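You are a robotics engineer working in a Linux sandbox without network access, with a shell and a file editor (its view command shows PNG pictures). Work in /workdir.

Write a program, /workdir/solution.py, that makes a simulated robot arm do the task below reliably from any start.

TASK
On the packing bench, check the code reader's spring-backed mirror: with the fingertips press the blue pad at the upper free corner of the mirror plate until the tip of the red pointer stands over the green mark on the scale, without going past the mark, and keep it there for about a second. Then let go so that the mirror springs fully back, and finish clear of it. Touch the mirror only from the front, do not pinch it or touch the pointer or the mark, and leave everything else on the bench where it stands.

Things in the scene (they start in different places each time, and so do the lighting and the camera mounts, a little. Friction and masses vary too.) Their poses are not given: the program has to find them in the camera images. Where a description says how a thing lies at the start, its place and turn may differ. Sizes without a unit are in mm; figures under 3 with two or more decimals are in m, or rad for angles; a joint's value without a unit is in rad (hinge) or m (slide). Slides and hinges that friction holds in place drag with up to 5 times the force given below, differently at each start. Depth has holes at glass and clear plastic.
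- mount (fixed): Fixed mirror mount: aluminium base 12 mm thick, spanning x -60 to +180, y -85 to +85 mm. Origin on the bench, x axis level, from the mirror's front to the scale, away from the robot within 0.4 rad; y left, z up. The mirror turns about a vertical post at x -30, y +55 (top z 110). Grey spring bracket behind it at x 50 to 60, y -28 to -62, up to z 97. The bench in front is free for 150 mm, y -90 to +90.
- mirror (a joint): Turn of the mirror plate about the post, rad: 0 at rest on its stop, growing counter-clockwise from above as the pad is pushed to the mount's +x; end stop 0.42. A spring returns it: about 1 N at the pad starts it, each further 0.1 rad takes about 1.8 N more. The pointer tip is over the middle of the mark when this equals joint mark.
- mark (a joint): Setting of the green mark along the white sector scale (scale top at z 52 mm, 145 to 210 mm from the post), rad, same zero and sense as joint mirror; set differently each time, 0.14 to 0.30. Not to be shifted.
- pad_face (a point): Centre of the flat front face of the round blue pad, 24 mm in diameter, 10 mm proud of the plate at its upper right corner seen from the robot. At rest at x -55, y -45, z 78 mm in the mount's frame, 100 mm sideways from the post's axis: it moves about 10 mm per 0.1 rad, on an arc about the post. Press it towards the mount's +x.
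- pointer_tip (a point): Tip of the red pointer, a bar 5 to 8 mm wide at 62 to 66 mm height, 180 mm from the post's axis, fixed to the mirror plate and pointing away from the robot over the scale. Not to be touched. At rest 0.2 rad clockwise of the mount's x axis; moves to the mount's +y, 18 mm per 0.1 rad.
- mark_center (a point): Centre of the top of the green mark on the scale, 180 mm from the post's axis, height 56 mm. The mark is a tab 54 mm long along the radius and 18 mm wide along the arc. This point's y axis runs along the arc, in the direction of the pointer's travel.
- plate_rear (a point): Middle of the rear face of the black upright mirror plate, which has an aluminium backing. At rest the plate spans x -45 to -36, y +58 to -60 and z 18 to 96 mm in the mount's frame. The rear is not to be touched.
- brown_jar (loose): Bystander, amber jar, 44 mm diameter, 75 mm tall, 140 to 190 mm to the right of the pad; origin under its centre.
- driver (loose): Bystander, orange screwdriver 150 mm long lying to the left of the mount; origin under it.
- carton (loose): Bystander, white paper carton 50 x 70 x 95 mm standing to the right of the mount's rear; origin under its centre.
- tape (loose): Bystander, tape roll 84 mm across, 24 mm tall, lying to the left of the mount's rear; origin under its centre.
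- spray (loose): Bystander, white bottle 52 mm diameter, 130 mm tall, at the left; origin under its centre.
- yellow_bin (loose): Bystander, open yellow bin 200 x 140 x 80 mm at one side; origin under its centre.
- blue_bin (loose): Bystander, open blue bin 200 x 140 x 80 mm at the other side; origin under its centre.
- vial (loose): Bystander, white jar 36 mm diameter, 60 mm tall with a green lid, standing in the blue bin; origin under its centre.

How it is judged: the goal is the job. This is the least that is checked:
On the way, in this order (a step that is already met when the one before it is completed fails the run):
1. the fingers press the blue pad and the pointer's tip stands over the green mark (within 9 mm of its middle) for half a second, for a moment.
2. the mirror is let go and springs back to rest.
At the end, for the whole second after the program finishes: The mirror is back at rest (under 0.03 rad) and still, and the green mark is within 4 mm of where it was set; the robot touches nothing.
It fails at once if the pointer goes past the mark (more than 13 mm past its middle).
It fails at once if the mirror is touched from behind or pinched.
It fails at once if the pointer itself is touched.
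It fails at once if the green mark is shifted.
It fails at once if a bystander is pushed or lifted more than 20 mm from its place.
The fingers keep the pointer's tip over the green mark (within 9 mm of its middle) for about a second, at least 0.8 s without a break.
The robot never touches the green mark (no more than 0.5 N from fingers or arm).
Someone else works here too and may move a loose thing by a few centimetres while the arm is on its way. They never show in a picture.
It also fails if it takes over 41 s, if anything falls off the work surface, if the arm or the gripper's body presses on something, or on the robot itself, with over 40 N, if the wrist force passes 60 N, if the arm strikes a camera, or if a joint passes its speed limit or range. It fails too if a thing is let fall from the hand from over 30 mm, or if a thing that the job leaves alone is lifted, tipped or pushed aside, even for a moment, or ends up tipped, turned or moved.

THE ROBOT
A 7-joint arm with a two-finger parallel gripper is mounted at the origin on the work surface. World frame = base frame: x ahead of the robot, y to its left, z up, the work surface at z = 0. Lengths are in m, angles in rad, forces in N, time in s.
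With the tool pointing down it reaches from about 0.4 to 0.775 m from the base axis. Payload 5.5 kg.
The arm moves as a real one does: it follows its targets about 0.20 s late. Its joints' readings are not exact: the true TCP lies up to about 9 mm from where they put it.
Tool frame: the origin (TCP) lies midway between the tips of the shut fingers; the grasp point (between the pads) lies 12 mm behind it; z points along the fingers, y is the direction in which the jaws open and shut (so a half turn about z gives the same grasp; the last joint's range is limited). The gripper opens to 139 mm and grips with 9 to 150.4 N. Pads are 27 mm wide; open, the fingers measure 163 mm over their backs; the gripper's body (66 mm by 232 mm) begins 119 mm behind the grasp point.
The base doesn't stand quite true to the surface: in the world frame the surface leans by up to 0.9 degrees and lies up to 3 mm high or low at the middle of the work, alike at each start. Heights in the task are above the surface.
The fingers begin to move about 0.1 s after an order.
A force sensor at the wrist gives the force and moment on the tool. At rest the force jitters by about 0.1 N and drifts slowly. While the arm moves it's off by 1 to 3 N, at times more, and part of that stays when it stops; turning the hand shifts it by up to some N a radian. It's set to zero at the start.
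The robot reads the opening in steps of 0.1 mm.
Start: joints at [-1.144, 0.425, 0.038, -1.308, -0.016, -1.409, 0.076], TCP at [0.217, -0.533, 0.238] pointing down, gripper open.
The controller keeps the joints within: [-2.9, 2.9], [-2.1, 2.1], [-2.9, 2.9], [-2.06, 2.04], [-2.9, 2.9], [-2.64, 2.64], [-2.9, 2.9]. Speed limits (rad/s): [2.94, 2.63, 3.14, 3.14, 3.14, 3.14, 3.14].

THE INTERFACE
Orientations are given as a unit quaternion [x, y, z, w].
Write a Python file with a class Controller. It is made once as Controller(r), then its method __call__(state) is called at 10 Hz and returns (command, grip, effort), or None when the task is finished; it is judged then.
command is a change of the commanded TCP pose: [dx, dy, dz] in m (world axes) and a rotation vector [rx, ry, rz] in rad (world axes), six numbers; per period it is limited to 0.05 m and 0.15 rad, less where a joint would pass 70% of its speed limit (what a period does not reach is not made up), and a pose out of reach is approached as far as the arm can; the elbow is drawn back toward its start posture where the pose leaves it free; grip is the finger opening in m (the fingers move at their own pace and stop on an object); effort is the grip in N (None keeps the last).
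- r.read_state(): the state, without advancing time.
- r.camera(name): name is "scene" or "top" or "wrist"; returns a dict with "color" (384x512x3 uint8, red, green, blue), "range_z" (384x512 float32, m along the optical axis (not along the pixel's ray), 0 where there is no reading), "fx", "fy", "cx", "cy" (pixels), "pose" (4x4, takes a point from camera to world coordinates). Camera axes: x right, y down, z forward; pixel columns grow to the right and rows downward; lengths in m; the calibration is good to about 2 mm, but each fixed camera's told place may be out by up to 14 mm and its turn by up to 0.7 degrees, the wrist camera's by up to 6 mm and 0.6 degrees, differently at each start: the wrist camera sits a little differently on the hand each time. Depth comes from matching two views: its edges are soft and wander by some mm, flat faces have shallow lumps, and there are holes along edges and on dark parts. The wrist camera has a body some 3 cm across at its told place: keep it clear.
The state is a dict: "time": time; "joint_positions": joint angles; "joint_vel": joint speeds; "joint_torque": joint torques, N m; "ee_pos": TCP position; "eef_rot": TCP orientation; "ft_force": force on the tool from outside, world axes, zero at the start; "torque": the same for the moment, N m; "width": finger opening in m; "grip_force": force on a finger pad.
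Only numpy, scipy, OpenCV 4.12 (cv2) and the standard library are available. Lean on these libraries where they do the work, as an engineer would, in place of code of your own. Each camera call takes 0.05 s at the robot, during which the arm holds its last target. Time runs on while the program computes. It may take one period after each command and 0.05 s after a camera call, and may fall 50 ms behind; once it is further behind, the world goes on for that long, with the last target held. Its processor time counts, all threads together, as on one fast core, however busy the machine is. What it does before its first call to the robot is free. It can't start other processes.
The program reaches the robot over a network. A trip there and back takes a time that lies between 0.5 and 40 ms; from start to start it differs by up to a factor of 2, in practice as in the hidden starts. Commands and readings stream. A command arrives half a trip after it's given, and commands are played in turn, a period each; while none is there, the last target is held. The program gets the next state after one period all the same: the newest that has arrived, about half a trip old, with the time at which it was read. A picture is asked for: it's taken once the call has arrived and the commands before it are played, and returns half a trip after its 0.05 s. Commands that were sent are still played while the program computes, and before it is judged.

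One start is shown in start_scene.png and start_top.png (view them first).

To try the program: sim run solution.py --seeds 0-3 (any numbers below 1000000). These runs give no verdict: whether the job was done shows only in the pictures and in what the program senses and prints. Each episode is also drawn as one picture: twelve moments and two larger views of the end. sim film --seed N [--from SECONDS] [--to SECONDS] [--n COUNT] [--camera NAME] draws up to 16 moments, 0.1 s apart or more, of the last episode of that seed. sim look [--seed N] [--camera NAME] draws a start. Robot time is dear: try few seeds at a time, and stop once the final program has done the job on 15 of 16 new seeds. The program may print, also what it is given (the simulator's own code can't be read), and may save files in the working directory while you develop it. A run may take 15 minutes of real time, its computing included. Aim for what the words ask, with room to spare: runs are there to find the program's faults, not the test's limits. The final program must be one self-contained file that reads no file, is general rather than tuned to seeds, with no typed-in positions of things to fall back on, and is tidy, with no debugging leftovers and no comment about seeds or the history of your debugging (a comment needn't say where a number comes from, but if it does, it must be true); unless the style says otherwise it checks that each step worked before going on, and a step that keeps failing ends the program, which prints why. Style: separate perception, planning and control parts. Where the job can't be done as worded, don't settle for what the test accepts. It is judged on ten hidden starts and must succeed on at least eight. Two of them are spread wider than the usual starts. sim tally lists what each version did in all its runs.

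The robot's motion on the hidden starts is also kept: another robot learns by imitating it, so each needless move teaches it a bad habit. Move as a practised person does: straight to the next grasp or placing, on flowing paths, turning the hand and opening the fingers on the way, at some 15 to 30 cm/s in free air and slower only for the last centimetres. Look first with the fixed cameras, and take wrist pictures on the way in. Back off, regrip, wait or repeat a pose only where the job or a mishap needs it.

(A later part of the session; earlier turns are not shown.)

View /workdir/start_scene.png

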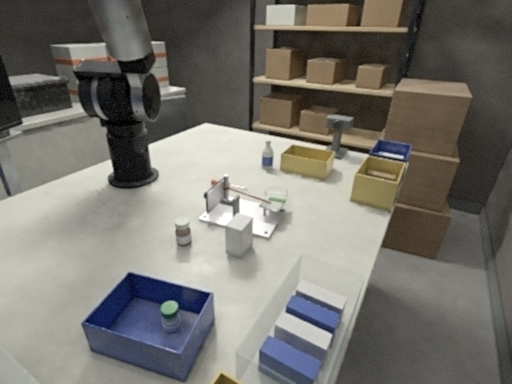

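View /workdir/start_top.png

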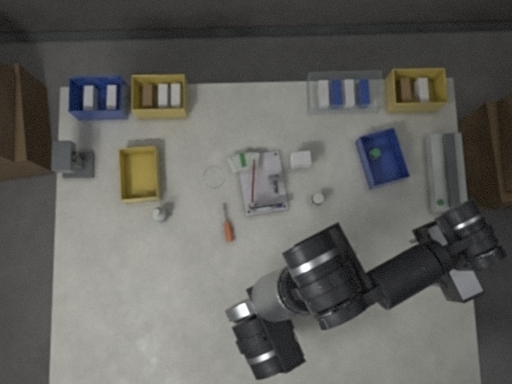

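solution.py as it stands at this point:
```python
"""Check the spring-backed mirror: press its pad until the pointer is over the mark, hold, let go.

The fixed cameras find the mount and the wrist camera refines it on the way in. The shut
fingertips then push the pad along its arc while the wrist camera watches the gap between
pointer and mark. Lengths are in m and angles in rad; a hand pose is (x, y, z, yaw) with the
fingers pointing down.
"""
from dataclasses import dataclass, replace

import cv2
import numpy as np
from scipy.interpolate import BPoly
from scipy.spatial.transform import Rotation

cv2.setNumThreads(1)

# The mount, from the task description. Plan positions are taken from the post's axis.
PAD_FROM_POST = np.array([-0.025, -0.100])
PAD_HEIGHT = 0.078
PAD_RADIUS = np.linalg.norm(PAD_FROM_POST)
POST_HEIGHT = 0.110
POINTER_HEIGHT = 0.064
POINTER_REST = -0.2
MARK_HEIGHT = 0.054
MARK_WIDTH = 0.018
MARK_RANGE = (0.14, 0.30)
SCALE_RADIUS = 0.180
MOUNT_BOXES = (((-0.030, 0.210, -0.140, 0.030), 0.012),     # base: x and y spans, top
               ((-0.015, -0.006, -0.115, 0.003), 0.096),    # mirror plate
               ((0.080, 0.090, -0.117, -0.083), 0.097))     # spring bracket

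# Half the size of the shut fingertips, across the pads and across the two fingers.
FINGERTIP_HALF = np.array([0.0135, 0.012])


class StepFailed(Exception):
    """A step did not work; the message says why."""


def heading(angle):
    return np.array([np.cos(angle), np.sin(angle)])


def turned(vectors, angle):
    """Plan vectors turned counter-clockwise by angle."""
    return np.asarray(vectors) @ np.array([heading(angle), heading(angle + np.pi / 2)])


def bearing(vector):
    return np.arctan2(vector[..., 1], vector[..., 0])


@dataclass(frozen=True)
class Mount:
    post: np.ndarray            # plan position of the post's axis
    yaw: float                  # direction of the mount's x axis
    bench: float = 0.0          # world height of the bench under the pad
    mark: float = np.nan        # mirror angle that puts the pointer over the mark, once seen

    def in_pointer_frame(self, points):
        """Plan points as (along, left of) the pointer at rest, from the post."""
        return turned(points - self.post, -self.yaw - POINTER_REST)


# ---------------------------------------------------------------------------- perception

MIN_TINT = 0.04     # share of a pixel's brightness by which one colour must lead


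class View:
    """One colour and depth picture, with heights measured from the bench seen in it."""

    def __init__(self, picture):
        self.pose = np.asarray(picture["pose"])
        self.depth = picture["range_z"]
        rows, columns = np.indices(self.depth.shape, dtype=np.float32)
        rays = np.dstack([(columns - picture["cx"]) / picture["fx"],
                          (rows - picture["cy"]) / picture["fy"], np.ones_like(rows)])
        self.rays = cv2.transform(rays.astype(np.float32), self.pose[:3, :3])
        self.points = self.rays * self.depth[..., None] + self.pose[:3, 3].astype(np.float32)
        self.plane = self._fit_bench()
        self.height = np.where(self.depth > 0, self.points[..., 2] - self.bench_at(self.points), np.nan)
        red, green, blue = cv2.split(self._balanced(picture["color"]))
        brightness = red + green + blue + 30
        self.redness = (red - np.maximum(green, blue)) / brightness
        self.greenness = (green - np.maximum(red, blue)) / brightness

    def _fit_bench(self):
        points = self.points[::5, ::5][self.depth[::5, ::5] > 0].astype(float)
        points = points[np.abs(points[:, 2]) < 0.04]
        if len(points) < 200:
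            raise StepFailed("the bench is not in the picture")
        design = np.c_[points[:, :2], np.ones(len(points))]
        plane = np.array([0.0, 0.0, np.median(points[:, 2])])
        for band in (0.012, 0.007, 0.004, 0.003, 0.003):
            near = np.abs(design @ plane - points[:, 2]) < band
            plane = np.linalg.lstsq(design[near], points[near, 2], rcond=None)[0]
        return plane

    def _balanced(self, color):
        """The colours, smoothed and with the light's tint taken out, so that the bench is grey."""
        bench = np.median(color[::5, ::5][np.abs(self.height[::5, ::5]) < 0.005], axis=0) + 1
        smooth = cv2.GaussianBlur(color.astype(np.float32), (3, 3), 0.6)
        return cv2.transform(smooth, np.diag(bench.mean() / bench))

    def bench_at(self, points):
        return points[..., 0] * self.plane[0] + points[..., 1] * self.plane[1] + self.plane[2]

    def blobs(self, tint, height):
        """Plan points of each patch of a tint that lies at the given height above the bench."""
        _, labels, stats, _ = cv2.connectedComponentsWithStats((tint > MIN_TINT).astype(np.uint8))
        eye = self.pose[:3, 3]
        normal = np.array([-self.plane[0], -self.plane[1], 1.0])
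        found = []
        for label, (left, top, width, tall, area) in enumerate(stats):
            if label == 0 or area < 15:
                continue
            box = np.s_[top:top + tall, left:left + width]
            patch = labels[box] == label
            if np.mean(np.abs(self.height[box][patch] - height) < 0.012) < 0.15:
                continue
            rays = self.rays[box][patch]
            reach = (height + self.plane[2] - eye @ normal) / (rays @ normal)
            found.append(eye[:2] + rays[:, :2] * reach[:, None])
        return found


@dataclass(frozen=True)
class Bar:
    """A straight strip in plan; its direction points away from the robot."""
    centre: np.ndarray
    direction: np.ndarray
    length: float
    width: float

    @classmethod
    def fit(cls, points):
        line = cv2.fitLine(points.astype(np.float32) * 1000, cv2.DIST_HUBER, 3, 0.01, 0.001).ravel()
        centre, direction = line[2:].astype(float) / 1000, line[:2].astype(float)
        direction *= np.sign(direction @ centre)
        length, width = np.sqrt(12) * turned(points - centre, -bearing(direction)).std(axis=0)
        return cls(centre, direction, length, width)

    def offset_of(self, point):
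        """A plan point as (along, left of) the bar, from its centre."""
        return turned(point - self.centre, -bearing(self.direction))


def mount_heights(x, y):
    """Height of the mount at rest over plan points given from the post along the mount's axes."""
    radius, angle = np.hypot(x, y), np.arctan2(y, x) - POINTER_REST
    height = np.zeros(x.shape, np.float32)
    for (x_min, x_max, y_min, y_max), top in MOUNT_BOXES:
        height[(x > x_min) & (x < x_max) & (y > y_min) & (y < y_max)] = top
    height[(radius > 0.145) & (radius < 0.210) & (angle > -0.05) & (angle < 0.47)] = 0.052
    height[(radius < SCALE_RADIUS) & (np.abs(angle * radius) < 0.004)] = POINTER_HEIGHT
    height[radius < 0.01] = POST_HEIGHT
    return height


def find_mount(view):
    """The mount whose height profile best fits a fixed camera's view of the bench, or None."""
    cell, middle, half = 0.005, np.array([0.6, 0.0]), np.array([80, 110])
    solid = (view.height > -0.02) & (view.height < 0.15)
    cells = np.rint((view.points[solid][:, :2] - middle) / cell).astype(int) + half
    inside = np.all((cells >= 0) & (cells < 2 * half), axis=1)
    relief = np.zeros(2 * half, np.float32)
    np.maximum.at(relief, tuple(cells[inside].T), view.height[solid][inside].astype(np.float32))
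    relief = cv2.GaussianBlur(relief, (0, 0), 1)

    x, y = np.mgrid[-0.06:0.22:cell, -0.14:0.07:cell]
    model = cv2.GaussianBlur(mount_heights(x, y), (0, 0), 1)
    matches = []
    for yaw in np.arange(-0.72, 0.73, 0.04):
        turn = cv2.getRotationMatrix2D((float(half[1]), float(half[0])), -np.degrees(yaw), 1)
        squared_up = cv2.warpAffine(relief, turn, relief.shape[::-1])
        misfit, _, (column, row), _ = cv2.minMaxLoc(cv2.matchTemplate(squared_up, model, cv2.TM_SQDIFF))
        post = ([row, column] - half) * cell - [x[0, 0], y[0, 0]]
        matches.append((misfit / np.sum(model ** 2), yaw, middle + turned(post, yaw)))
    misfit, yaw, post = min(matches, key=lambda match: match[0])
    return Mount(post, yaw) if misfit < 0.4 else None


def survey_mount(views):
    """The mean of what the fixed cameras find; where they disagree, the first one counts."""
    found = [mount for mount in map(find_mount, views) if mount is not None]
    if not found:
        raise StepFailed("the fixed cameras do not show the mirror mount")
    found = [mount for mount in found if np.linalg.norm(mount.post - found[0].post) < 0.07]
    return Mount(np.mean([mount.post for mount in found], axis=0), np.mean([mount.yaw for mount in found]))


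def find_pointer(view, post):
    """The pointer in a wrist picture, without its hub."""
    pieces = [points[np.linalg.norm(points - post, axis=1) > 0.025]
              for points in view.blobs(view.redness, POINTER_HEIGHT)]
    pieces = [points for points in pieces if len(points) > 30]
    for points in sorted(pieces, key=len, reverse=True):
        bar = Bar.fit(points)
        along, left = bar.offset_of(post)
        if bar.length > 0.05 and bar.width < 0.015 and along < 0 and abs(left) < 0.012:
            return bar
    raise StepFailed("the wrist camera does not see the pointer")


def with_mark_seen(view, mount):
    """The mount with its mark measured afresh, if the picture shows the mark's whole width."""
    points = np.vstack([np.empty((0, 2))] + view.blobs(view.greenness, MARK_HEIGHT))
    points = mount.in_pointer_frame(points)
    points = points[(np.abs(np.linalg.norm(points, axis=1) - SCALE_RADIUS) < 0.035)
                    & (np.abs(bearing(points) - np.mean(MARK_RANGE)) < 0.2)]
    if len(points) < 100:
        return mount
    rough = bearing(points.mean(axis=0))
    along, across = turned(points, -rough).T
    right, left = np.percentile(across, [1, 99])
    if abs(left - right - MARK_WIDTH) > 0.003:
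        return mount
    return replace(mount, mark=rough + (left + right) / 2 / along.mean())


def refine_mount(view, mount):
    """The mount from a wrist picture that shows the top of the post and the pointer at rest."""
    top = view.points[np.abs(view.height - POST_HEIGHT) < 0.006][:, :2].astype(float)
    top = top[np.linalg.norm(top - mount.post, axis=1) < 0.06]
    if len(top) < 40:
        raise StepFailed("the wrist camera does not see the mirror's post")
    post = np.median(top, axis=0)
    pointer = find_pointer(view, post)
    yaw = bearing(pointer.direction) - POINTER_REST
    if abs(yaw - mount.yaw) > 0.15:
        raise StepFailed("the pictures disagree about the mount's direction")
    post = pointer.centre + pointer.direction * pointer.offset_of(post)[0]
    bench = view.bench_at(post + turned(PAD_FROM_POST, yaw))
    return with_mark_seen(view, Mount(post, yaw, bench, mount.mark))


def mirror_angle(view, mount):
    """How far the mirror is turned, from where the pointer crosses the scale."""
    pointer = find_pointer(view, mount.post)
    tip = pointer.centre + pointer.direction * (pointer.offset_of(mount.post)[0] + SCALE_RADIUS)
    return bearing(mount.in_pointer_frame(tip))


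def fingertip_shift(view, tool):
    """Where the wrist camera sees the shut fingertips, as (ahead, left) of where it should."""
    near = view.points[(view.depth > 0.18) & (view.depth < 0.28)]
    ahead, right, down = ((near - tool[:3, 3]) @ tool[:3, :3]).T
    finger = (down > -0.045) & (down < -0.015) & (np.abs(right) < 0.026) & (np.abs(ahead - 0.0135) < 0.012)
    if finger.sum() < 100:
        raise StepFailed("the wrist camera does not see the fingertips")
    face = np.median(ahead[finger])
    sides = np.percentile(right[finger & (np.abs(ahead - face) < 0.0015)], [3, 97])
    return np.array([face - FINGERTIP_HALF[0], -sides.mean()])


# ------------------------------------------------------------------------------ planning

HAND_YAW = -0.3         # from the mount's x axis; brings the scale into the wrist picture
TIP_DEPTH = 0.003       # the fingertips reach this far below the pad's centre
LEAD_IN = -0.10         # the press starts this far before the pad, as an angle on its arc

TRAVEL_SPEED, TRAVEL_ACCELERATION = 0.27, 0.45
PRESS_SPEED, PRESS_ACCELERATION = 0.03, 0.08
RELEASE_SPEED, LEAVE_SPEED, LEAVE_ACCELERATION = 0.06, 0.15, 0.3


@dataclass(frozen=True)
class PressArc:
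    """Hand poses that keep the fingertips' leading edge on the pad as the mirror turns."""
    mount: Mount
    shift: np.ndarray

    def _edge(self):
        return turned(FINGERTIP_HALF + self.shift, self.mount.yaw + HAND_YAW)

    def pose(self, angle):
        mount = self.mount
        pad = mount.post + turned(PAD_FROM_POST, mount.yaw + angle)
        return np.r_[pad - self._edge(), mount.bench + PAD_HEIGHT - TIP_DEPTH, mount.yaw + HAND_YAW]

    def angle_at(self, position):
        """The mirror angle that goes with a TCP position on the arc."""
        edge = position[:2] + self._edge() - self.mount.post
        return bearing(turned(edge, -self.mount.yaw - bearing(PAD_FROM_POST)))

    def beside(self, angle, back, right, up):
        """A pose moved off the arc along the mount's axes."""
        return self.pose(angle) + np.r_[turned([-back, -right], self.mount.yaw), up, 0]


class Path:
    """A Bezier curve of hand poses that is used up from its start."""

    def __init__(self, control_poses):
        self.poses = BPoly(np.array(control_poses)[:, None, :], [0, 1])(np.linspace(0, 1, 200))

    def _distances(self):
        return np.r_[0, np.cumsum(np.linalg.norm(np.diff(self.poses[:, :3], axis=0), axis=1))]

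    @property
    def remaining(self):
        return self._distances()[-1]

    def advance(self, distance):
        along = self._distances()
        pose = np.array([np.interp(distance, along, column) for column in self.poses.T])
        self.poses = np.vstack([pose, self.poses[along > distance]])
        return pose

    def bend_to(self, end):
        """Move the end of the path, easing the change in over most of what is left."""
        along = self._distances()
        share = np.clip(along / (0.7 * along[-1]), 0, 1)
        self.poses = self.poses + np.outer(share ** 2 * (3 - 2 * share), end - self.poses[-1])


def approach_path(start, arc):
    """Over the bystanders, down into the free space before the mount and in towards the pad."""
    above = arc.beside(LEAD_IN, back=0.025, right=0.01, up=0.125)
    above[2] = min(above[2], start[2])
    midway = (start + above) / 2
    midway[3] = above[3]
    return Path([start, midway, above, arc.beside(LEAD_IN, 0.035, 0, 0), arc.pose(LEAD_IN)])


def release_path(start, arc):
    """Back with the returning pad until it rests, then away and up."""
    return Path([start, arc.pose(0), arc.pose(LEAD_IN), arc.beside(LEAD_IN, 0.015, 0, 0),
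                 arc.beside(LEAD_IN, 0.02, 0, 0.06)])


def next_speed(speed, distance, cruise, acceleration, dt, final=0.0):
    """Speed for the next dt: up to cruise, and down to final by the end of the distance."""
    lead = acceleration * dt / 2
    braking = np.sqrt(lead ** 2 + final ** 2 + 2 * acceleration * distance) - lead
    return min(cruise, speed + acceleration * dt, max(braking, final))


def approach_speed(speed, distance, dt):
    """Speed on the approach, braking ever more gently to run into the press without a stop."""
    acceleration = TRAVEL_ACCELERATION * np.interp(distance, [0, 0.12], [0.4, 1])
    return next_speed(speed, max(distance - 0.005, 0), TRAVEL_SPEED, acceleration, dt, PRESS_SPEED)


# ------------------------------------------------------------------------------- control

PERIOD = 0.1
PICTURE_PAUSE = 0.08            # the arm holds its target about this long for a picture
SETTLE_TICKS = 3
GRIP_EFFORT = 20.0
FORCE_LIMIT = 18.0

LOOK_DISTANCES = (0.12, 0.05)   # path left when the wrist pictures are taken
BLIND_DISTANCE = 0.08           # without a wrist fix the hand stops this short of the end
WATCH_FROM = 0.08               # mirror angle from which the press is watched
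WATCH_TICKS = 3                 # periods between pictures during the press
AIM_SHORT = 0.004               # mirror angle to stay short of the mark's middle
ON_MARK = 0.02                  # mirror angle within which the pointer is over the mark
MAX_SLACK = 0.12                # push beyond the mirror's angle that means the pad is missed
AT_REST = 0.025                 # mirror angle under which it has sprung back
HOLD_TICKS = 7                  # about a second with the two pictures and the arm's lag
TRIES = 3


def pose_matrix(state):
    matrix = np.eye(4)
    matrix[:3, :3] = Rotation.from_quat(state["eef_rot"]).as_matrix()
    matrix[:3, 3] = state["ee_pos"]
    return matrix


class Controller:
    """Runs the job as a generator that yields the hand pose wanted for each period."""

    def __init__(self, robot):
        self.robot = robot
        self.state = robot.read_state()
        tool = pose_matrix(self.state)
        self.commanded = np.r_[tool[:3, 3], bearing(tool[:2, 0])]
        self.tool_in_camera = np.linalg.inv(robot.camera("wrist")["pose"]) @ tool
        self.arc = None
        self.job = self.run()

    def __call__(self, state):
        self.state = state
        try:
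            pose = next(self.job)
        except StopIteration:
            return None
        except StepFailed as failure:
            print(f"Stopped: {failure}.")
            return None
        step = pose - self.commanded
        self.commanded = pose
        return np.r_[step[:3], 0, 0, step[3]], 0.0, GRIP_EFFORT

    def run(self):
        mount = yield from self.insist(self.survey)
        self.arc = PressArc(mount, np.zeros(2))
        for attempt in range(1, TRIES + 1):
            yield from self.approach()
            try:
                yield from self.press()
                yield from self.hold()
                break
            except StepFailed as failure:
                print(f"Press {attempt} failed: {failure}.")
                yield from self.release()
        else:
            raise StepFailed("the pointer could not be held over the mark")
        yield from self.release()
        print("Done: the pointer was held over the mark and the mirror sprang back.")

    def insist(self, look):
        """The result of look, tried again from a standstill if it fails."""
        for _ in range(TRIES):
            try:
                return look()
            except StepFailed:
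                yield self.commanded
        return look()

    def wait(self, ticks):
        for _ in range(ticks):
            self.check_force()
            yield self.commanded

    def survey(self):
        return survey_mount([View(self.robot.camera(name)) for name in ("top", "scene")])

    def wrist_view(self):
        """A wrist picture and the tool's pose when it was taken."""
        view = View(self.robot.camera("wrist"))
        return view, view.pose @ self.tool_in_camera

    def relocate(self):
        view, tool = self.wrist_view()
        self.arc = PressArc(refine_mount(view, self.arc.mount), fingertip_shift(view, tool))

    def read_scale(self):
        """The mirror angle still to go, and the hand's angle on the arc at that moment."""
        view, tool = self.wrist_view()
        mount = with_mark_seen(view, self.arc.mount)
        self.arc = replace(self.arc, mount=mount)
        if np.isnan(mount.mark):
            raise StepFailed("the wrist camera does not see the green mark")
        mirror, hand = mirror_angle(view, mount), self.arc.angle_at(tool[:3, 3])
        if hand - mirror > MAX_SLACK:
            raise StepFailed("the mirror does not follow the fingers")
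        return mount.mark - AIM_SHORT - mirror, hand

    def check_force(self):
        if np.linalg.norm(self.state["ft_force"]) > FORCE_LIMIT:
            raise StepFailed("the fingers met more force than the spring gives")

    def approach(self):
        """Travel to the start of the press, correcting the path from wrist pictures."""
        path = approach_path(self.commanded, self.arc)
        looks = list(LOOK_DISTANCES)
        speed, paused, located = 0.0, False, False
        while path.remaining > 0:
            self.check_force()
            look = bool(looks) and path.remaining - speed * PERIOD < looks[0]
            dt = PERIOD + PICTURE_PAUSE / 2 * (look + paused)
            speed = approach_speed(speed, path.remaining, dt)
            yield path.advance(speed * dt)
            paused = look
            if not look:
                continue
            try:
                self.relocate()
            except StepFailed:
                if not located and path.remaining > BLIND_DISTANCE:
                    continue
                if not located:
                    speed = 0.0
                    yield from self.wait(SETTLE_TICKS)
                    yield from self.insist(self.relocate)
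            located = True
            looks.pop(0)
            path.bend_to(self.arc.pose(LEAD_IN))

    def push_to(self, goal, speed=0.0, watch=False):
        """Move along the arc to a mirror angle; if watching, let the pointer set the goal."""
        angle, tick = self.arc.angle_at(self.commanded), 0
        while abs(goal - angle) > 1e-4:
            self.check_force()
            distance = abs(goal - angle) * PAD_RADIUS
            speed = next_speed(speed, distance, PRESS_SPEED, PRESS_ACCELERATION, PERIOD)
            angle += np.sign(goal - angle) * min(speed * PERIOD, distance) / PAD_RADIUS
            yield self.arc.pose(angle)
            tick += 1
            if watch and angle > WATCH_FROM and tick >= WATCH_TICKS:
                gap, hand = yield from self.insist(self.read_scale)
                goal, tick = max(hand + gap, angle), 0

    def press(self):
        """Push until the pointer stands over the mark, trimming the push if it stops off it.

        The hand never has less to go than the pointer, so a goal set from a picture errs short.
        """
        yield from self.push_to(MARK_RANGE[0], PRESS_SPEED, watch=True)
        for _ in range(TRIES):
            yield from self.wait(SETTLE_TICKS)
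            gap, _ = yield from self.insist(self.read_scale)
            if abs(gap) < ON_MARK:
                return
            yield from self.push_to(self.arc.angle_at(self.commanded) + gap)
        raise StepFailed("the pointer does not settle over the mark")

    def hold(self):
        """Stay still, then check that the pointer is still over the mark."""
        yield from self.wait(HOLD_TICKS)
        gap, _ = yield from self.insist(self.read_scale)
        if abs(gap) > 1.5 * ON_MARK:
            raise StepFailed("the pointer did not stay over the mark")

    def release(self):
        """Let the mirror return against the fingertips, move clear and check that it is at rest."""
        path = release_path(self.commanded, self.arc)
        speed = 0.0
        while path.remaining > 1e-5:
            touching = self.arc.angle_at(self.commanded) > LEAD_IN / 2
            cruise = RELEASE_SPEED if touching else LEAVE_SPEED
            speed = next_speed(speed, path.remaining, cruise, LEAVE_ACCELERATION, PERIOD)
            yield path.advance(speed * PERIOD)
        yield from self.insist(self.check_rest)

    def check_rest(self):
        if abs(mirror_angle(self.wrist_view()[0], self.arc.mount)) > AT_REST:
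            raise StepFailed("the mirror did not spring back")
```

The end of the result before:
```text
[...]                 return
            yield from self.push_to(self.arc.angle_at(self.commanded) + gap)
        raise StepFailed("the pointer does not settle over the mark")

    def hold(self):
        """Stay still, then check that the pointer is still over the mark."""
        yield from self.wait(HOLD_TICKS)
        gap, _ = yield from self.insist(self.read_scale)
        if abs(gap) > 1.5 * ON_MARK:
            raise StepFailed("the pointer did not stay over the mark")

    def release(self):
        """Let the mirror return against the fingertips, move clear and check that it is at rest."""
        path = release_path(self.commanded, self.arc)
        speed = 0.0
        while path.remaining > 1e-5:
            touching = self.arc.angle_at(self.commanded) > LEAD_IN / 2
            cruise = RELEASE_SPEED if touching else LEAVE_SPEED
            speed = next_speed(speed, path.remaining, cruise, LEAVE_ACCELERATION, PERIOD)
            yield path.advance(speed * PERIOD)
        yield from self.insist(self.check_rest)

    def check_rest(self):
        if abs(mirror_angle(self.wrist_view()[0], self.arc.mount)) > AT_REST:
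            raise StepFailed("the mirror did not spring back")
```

```bash
cd /workdir; cat > t2.py <<'E'
import solution as S
from solution import *
import pickle,glob
rng=np.random.default_rng(0)
def variants(p):
    for g,t,n,veil in [(1,(1,1,1),0,0),(.5,(1,1,1),2,0),(1.5,(1,1,1),0,0),(1,(1.15,1,.85),2,0),(.7,(1,1,1),2,70)]:
        q=dict(p); q['color']=np.clip(p['color']*g*np.array(t)+veil+rng.normal(0,1,p['color'].shape)*n,0,255).astype(np.uint8); yield q
def w(v,m):
    P=m.in_pointer_frame(np.vstack([np.empty((0,2))]+v.blobs(v.greenness,MARK_HEIGHT)))
    P=P[(abs(np.linalg.norm(P,axis=1)-.18)<.035)&(abs(bearing(P)-.22)<.2)]
    if len(P)<100: return '--'
    a=turned(P,-bearing(P.mean(0)))[:,1]; r,l=np.percentile(a,[1,99]); return f'{(l-r)*1e3:.1f}'
for f in sorted(glob.glob('data/run_*')):
    log,pics,a=pickle.load(open(f,'rb')); m=Mount(a['post'],a['yaw'],a['bench'],a['mark'])
    W=[p[2] for p in pics[1:] if p[0]=='wrist']
    v=View(W[-2]); bar=find_pointer(v,m.post)
    print(f[-10:-4],[w(View(p),m) for p in W],'| stress',[w(View(q),m) for q in variants(W[2])],'bar',round(bar.width*1e3,1),'tint %.2f %.2f'%(np.percentile(v.greenness[:80,:100],97),np.percentile(v.redness[:150,:130],97)))
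E
python3 t2.py
```

```text
0.1985 ['--', '19.5', '17.7', '19.2', '19.5', '19.5', '19.6', '19.8', '19.6', '19.6', '19.6', '19.4', '19.7', '19.6', '19.4'] | stress ['17.7', '17.6', '17.8', '17.7', '16.5'] bar 11.1 tint 0.17 0.23
0.2102 ['--', '17.7', '16.3', '18.6', '18.4', '18.6', '18.9'] | stress ['16.3', '16.6', '--', '16.4', '--'] bar 10.2 tint 0.07 0.13
0.2151 ['--', '20.6', '20.1', '19.6', '20.1', '20.2', '20.2', '20.1'] | stress ['20.1', '19.8', '19.5', '20.0', '18.9'] bar 11.9 tint 0.18 0.23
0.1979 ['--', '14.3', '19.8', '19.7', '19.8', '19.8', '19.6', '19.7'] | stress ['19.8', '19.7', '19.6', '19.8', '18.3'] bar 10.6 tint 0.13 0.16
0.1876 ['--', '20.4', '20.1', '20.0', '20.3', '20.1', '20.1', '20.0'] | stress ['20.1', '20.0', '19.7', '20.1', '18.7'] bar 10.5 tint 0.17 0.20
0.1885 ['12.2', '19.9', '19.5', '19.7', '19.8', '19.3', '19.3', '19.3'] | stress ['19.5', '19.4', '19.1', '19.6', '18.2'] bar 10.5 tint 0.14 0.17
```

```bash
cd /workdir; python3 - <<'E'
s=open('solution.py').read()
def rep(a,b):
    global s
    assert s.count(a)==1,a
    s=s.replace(a,b)
rep("MIN_TINT = 0.04     #","MIN_TINT = 0.025    #")
rep('''            patch = labels[box] == label
''','''            patch = labels[box] == label
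            patch &= tint[box] > 0.45 * np.percentile(tint[box][patch], 90)
''')
rep('''        """Plan points of each patch of a tint that lies at the given height above the bench."""''','''        """Plan points of each patch of a tint that lies at the given height above the bench.

        A patch is cut at about half its own strength, so that blur does not widen it.
        """''')
rep("if abs(left - right - MARK_WIDTH) > 0.003:","if not 0.85 < (left - right) / MARK_WIDTH < 1.35:")
rep("POINTER_HEIGHT = 0.064\n","POINTER_HEIGHT = 0.064      # halfway up the bar\n")
rep("MARK_HEIGHT = 0.054\n","MARK_HEIGHT = 0.054         # halfway up the tab\n")
rep("bar.width < 0.015","bar.width < 0.018")
open('solution.py','w').write(s)
E
python3 t2.py; mkdir -p old; mv data/run_* old/; cat solution.py devtail.py > dev.py; sim run dev.py --seeds 200-205
```

```text
0.1985 ['--', '18.3', '16.9', '18.2', '18.2', '18.3', '18.4', '18.2', '18.1', '18.1', '18.3', '18.2', '18.4', '18.3', '17.9'] | stress ['16.9', '16.9', '16.8', '16.9', '16.8'] bar 8.8 tint 0.17 0.23
0.2102 ['--', '19.0', '17.9', '19.3', '18.6', '18.6', '19.5'] | stress ['17.9', '18.0', '14.9', '17.9', '16.7'] bar 8.7 tint 0.07 0.13
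0.2151 ['--', '18.5', '18.5', '18.3', '18.5', '18.6', '18.6', '18.0'] | stress ['18.5', '18.4', '18.4', '18.5', '18.6'] bar 9.1 tint 0.18 0.23
0.1979 ['--', '13.2', '18.7', '18.7', '18.8', '18.8', '18.7', '18.7'] | stress ['18.7', '18.6', '18.4', '18.7', '18.5'] bar 8.9 tint 0.13 0.16
0.1876 ['--', '18.7', '18.8', '18.9', '19.3', '19.0', '19.0', '18.4'] | stress ['18.8', '18.6', '18.5', '18.7', '18.6'] bar 8.6 tint 0.17 0.20
0.1885 ['11.3', '18.2', '18.4', '18.4', '18.7', '18.4', '18.3', '18.0'] | stress ['18.4', '18.3', '18.1', '18.4', '18.3'] bar 8.9 tint 0.14 0.17
seed 200: ran (9.32 s)
  peaks (forces smoothed over 0.04 s; joint_speed as a share of its limit): {'wrist_N': 5.44, 'joint_speed': 0.21}
  printed:
    2.75 reloc dpost [ 6.9 19.3] yaw -0.270 (-0.030) mark nan->nan bench -0.1 shift [1.  1.2] pad [0.459 0.113]
    3.14 reloc dpost [-1.7 -0.6] yaw -0.255 (+0.015) mark nan->0.233 bench -0.9 shift [0.8 1.3] pad [0.459 0.111]
    4.53 hand 0.045 mirror 0.043 mark 0.226 tip_err_mm -33.1 F 2.9
    4.93 hand 0.130 mirror 0.128 mark 0.229 tip_err_mm -18.2 F 4.2
    5.33 hand 0.204 mirror 0.204 mark 0.227 tip_err_mm -4.1 F 5.7
    5.72 hand 0.223 mirror 0.225 mark 0.227 tip_err_mm -0.4 F 5.5
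    6.52 hand 0.222 mirror 0.224 mark 0.227 tip_err_mm -0.4 F 5.4
    Done: the pointer was held over the mark and the mirror sprang back.
    run_-72.3032_0.1688 q4min -2.013 q3 -0.02..0.29 cpu max 0.369
seed 201: ran (8.73 s)
  peaks (forces smoothed over 0.04 s; joint_speed as a share of its limit): {'wrist_N': 5.78, 'joint_speed': 0.29}
  printed:
    2.24 reloc dpost [-1.3 -6. ] yaw 0.057 (-0.023) mark nan->nan bench -3.5 shift [-0.8  0.6] pad [ 0.426 -0.055]
    2.52 reloc dpost [-1.4  0.4] yaw 0.060 (+0.003) mark nan->0.250 bench -3.3 shift [-0.9  0.7] pad [ 0.425 -0.055]
    3.91 hand 0.044 mirror 0.057 mark 0.258 tip_err_mm -36.1 F 3.0
    4.29 hand 0.130 mirror 0.143 mark 0.259 tip_err_mm -20.9 F 5.1
    4.68 hand 0.210 mirror 0.222 mark 0.260 tip_err_mm -6.8 F 6.5
    5.17 hand 0.237 mirror 0.250 mark 0.259 tip_err_mm -1.5 F 6.5
    5.95 hand 0.238 mirror 0.250 mark 0.259 tip_err_mm -1.5 F 6.6
    Done: the pointer was held over the mark and the mirror sprang back.
    run_-72.2998_0.1984 q4min -2.046 q3 -0.13..0.20 cpu max 0.327
seed 202: ran (8.02 s)
  peaks (forces smoothed over 0.04 s; joint_speed as a share of its limit): {'wrist_N': 5.09, 'joint_speed': 0.17}
  printed:
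    1.85 reloc dpost [-3.5 11.7] yaw 0.149 (-0.011) mark nan->nan bench -4.2 shift [-4.8  2.2] pad [ 0.465 -0.172]
    2.14 reloc dpost [-0.6  0.4] yaw 0.148 (-0.001) mark nan->0.186 bench -4.1 shift [-5.   2.1] pad [ 0.465 -0.172]
    3.53 hand 0.043 mirror 0.057 mark 0.193 tip_err_mm -24.6 F 3.9
    3.92 hand 0.127 mirror 0.138 mark 0.194 tip_err_mm -10.1 F 5.2
    4.52 hand 0.176 mirror 0.188 mark 0.193 tip_err_mm -1.0 F 5.6
    5.32 hand 0.178 mirror 0.190 mark 0.194 tip_err_mm -0.7 F 5.6
    Done: the pointer was held over the mark and the mirror sprang back.
    run_-72.3020_0.1877 q4min -1.902 q3 -0.03..0.21 cpu max 0.402
seed 203: ran (8.5 s)
  peaks (forces smoothed over 0.04 s; joint_speed as a share of its limit): {'wrist_N': 5.52, 'joint_speed': 0.41}
  printed:
    2.52 reloc dpost [-0.8 -5.2] yaw -0.221 (-0.021) mark nan->0.192 bench -7.2 shift [-1.7 -1. ] pad [0.415 0.028]
    2.81 reloc dpost [-1.3 -0.3] yaw -0.222 (-0.001) mark 0.192->0.192 bench -7.4 shift [-1.6 -0.8] pad [0.414 0.028]
    4.18 hand 0.044 mirror 0.060 mark 0.191 tip_err_mm -23.6 F 2.0
    4.57 hand 0.127 mirror 0.143 mark 0.193 tip_err_mm -9.0 F 3.7
    5.05 hand 0.171 mirror 0.189 mark 0.192 tip_err_mm -0.6 F 3.6
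    5.83 hand 0.172 mirror 0.189 mark 0.192 tip_err_mm -0.6 F 4.7
    Done: the pointer was held over the mark and the mirror sprang back.
    run_-72.2975_0.1949 q4min -2.046 q3 -0.18..0.16 cpu max 0.358
seed 204: ran (8.53 s)
  peaks (forces smoothed over 0.04 s; joint_speed as a share of its limit): {'wrist_N': 4.4, 'joint_speed': 0.23}
  printed:
    2.63 reloc dpost [-13.2  12. ] yaw -0.221 (+0.019) mark nan->nan bench -1.6 shift [-1.9  1.2] pad [0.442 0.073]
    2.92 reloc dpost [-0.1 -0. ] yaw -0.227 (-0.006) mark nan->0.148 bench -2.0 shift [-1.8  1.2] pad [0.441 0.074]
    4.30 hand 0.045 mirror 0.046 mark 0.159 tip_err_mm -20.4 F 2.7
    4.68 hand 0.122 mirror 0.132 mark 0.146 tip_err_mm -2.6 F 4.1
    5.07 hand 0.150 mirror 0.161 mark 0.145 tip_err_mm +2.8 F 4.4
    5.85 hand 0.152 mirror 0.163 mark 0.145 tip_err_mm +3.3 F 4.1
    Done: the pointer was held over the mark and the mirror sprang back.
    run_-72.2964_0.1779 q4min -2.035 q3 -0.05..0.25 cpu max 0.205
seed 205: ran (8.82 s)
  peaks (forces smoothed over 0.04 s; joint_speed as a share of its limit): {'wrist_N': 5.31, 'joint_speed': 0.19}
  printed:
    2.55 reloc dpost [7.2 6.5] yaw -0.257 (-0.037) mark nan->nan bench 1.9 shift [3.9 2.7] pad [0.479 0.015]
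    2.84 reloc dpost [-1.5  0.5] yaw -0.258 (-0.001) mark nan->0.209 bench 1.8 shift [3.9 2.7] pad [0.477 0.016]
    4.23 hand 0.045 mirror 0.057 mark 0.210 tip_err_mm -27.7 F 3.2
    4.63 hand 0.130 mirror 0.142 mark 0.217 tip_err_mm -13.6 F 4.7
    5.23 hand 0.198 mirror 0.212 mark 0.211 tip_err_mm +0.1 F 5.5
    6.03 hand 0.198 mirror 0.212 mark 0.211 tip_err_mm +0.1 F 5.3
    Done: the pointer was held over the mark and the mirror sprang back.
    run_-72.3044_0.1999 q4min -1.966 q3 -0.02..0.26 cpu max 0.199
seed 200 drawn, picture: /workdir/pics/film_20_200.png
seed 201 drawn, picture: /workdir/pics/film_20_201.png
seed 202 drawn, picture: /workdir/pics/film_20_202.png
seed 203 drawn, picture: /workdir/pics/film_20_203.png
seed 204 drawn, picture: /workdir/pics/film_20_204.png
seed 205 drawn, picture: /workdir/pics/film_20_205.png
6 run
```

```bash
cd /workdir; cat > t3.py <<'E'
from solution import *
import pickle,glob,sys
rows=[]
for key in ('0.1779','0.1999','0.1984'):
    log,pics,a=pickle.load(open(glob.glob(f'data/run_*{key}.pkl')[0],'rb')); m=Mount(a['post'],a['yaw'],a['bench'],a['mark'])
    W=[p[2] for p in pics[1:] if p[0]=='wrist']; r=[]
    for p in W[1:6]:
        v=View(p); c=cv2.resize(p['color'][:90,:100,::-1],(360,324),interpolation=0); im=np.zeros((324,360,3),np.uint8)
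        for t,h,col in((v.greenness,MARK_HEIGHT,(0,255,0)),(v.redness,POINTER_HEIGHT,(0,0,255))):
            for b in v.blobs(t,h):
                for x,y in turned(m.in_pointer_frame(b),-m.mark): cv2.circle(im,(int(180-y*5000),int(162-(x-.175)*4500)),1,col,-1)
        for y in(-.009,.009): cv2.line(im,(int(180-y*5000),0),(int(180-y*5000),324),(255,255,255))
        r.append(np.vstack([c,im]))
    rows.append(np.hstack(r))
cv2.imwrite('pics/a.png',np.vstack(rows))
E
python3 t3.py; python3 t2.py
```

View /workdir/pics/a.png

```text
0.1779 ['--', '19.7', '15.4', '19.4', '18.6', '18.7', '19.1'] | stress ['15.4', '15.4', '14.7', '15.4', '14.3'] bar 9.0 tint 0.07 0.15
0.1949 ['18.2', '18.4', '18.6', '18.6', '18.5', '18.5', '18.4'] | stress ['18.6', '18.4', '18.5', '18.6', '18.3'] bar 8.9 tint 0.13 0.18
0.1984 ['--', '18.3', '18.5', '18.4', '18.5', '18.5', '18.5', '18.0'] | stress ['18.5', '18.5', '18.5', '18.6', '18.2'] bar 7.8 tint 0.17 0.13
0.1877 ['--', '18.9', '18.9', '19.1', '18.8', '18.7', '18.8'] | stress ['18.9', '18.8', '18.4', '18.8', '18.9'] bar 8.4 tint 0.16 0.19
0.1688 ['--', '18.3', '18.9', '17.9', '18.9', '18.9', '18.9', '18.6'] | stress ['18.9', '18.7', '18.5', '18.7', '18.7'] bar 8.9 tint 0.17 0.20
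0.1999 ['--', '18.6', '18.8', '17.0', '18.6', '18.4', '18.3'] | stress ['18.8', '18.5', '18.3', '18.8', '18.5'] bar 8.9 tint 0.13 0.19
```

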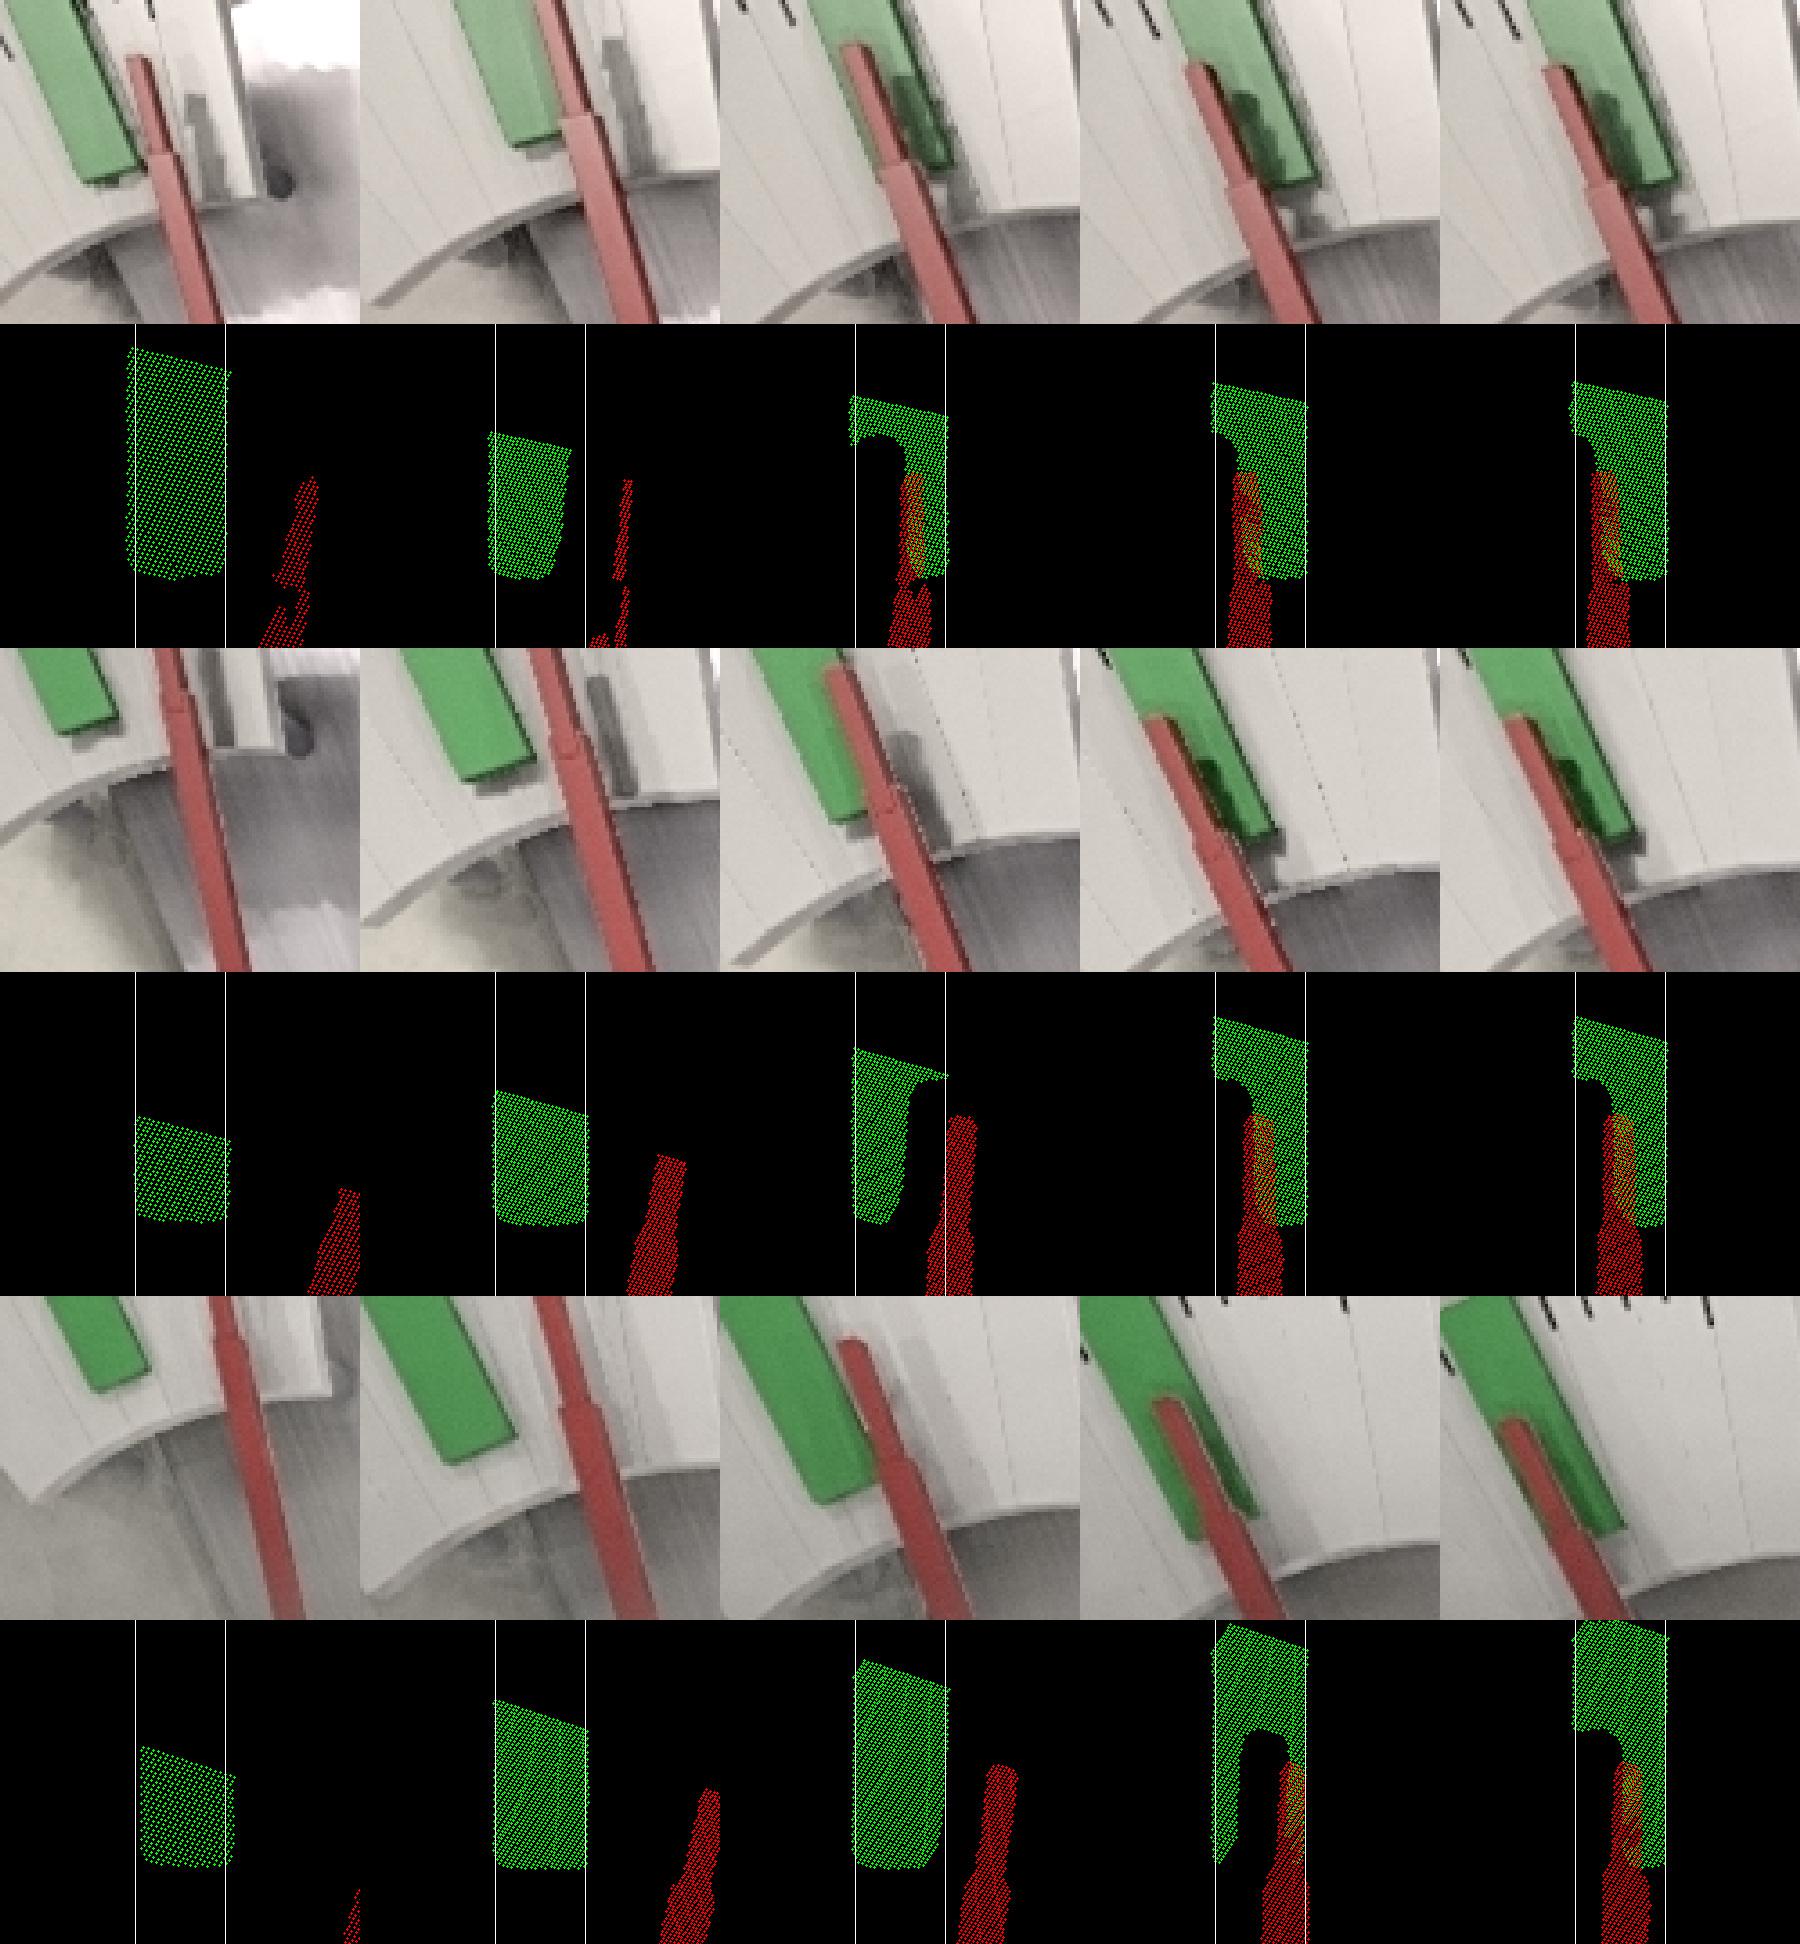

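```bash
cd /workdir; python3 - <<'E'
s=open('solution.py').read()
def rep(a,b):
    global s
    assert s.count(a)==1,a
    s=s.replace(a,b)
rep("0.45 * np.percentile(tint[box][patch], 90)","0.5 * np.median(tint[box][patch])")
rep("cut at about half its own strength","cut at half its median strength")
rep('''    if not 0.85 < (left - right) / MARK_WIDTH < 1.35:
        return mount
    return replace(mount, mark=rough + (left + right) / 2 / along.mean())
''','''    least = 0.7 if np.isnan(mount.mark) else 0.95
    if not least < (left - right) / MARK_WIDTH < 1.35:
        return mount
    middle = left - max(left - right, MARK_WIDTH) / 2
    return replace(mount, mark=rough + middle / along.mean())
''')
rep('''    """The mount with its mark measured afresh, if the picture shows the mark's whole width."""''','''    """The mount with its mark measured afresh, if the picture shows the mark's whole width.

    For a first sight most of the width will do. The mark is then placed by its far edge, as
    the arriving pointer hides the near one.
    """''')
open('solution.py','w').write(s)
E
cat > t4.py <<'E'
from solution import *
import pickle,glob
for f in sorted(glob.glob('data/run_*')+glob.glob('old/run_*')):
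    log,pics,a=pickle.load(open(f,'rb')); m=Mount(a['post'],a['yaw'],a['bench'])
    W=[View(p[2]) for p in pics[1:] if p[0]=='wrist']
    print(f[-10:-4],'first-sight',[f"{(with_mark_seen(v,m).mark-a['mark'])*180:+.1f}" for v in W],'mirror',[f"{mirror_angle(v,m):.3f}" for v in W])
E
python3 t2.py; python3 t4.py; python3 t3.py
```

```text
0.1779 ['--', '19.8', '15.5', '20.1', '19.7', '19.7', '19.1'] | stress ['15.5', '15.7', '14.7', '15.5', '14.3'] bar 9.7 tint 0.07 0.15
0.1949 ['18.2', '18.4', '18.4', '18.8', '18.6', '18.5', '18.4'] | stress ['18.4', '18.4', '18.4', '18.6', '18.4'] bar 9.3 tint 0.13 0.18
0.1984 ['--', '18.3', '18.3', '18.2', '18.6', '18.5', '18.5', '18.0'] | stress ['18.3', '18.5', '18.2', '18.2', '18.1'] bar 9.6 tint 0.17 0.13
0.1877 ['--', '18.9', '18.8', '19.0', '18.7', '18.7', '18.8'] | stress ['18.8', '18.8', '18.3', '18.8', '18.8'] bar 9.3 tint 0.16 0.19
0.1688 ['--', '18.3', '18.6', '17.7', '19.2', '18.8', '18.9', '18.6'] | stress ['18.6', '18.8', '18.4', '18.6', '18.6'] bar 9.2 tint 0.17 0.20
0.1999 ['--', '18.6', '18.4', '16.9', '18.5', '18.4', '18.4'] | stress ['18.4', '18.5', '18.3', '18.7', '18.4'] bar 9.2 tint 0.13 0.19
0.1779 first-sight ['+nan', '+0.6', '+1.3', '+0.2', '+0.2', '+0.1', '-0.0'] mirror ['0.006', '0.004', '0.054', '0.134', '0.162', '0.164', '-0.003']
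0.1949 first-sight ['+0.7', '+0.0', '-0.2', '+0.2', '+0.0', '-0.0', '-0.6'] mirror ['0.005', '-0.000', '0.060', '0.143', '0.189', '0.189', '-0.003']
0.1984 first-sight ['+nan', '-1.6', '-0.1', '-0.0', '+0.2', '+0.0', '+0.0', '-1.3'] mirror ['-0.004', '0.000', '0.057', '0.143', '0.222', '0.249', '0.251', '0.001']
0.1877 first-sight ['+nan', '-1.3', '-0.0', '+0.1', '-0.0', '-0.0', '-1.0'] mirror ['-0.001', '0.000', '0.057', '0.137', '0.188', '0.190', '0.001']
0.1688 first-sight ['+nan', '+1.1', '-0.2', '+0.3', '+0.1', '+0.1', '-0.0', '+0.1'] mirror ['-0.012', '-0.000', '0.043', '0.128', '0.204', '0.225', '0.225', '-0.005']
0.1999 first-sight ['+nan', '-0.5', '-0.2', '+0.5', '-0.1', '-0.0', '-1.0'] mirror ['0.003', '0.001', '0.057', '0.142', '0.212', '0.212', '-0.003']
0.1985 first-sight ['+nan', '-0.3', '-1.4', '-0.2', '-0.1', '-0.0', '-0.1', '-0.2', '-0.4', '-0.3', '-0.0', '+0.2', '+0.0', '-0.1', '-0.4'] mirror ['0.000', '0.002', '0.003', '0.003', '0.003', '0.003', '0.003', '0.002', '0.001', '0.001', '0.045', '0.129', '0.189', '0.190', '0.002']
0.2102 first-sight ['+nan', '-0.5', '+1.1', '+0.2', '+0.1', '+0.2', '-0.4'] mirror ['-0.020', '-0.001', '0.047', '0.118', '0.147', '0.149', '-0.000']
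0.2151 first-sight ['+nan', '-0.8', '+0.0', '+0.1', '+0.1', '+0.1', '+0.1', '-0.7'] mirror ['-0.002', '0.001', '0.054', '0.139', '0.218', '0.248', '0.248', '0.001']
0.1979 first-sight ['+nan', '-4.5', '-0.6', '-0.3', '+0.0', '-0.1', '-0.1', '-1.1'] mirror ['-0.005', '-0.000', '0.060', '0.150', '0.237', '0.288', '0.290', '-0.011']
0.1876 first-sight ['+nan', '+0.1', '-0.2', '-0.2', '-0.2', '-0.1', '-0.1', '-0.2'] mirror ['0.004', '-0.000', '0.056', '0.144', '0.226', '0.260', '0.261', '-0.003']
0.1885 first-sight ['+nan', '-1.2', '-0.4', '-0.2', '-0.1', '+0.0', '+0.0', '-1.2'] mirror ['-0.002', '-0.000', '0.046', '0.133', '0.217', '0.274', '0.274', '-0.001']
```

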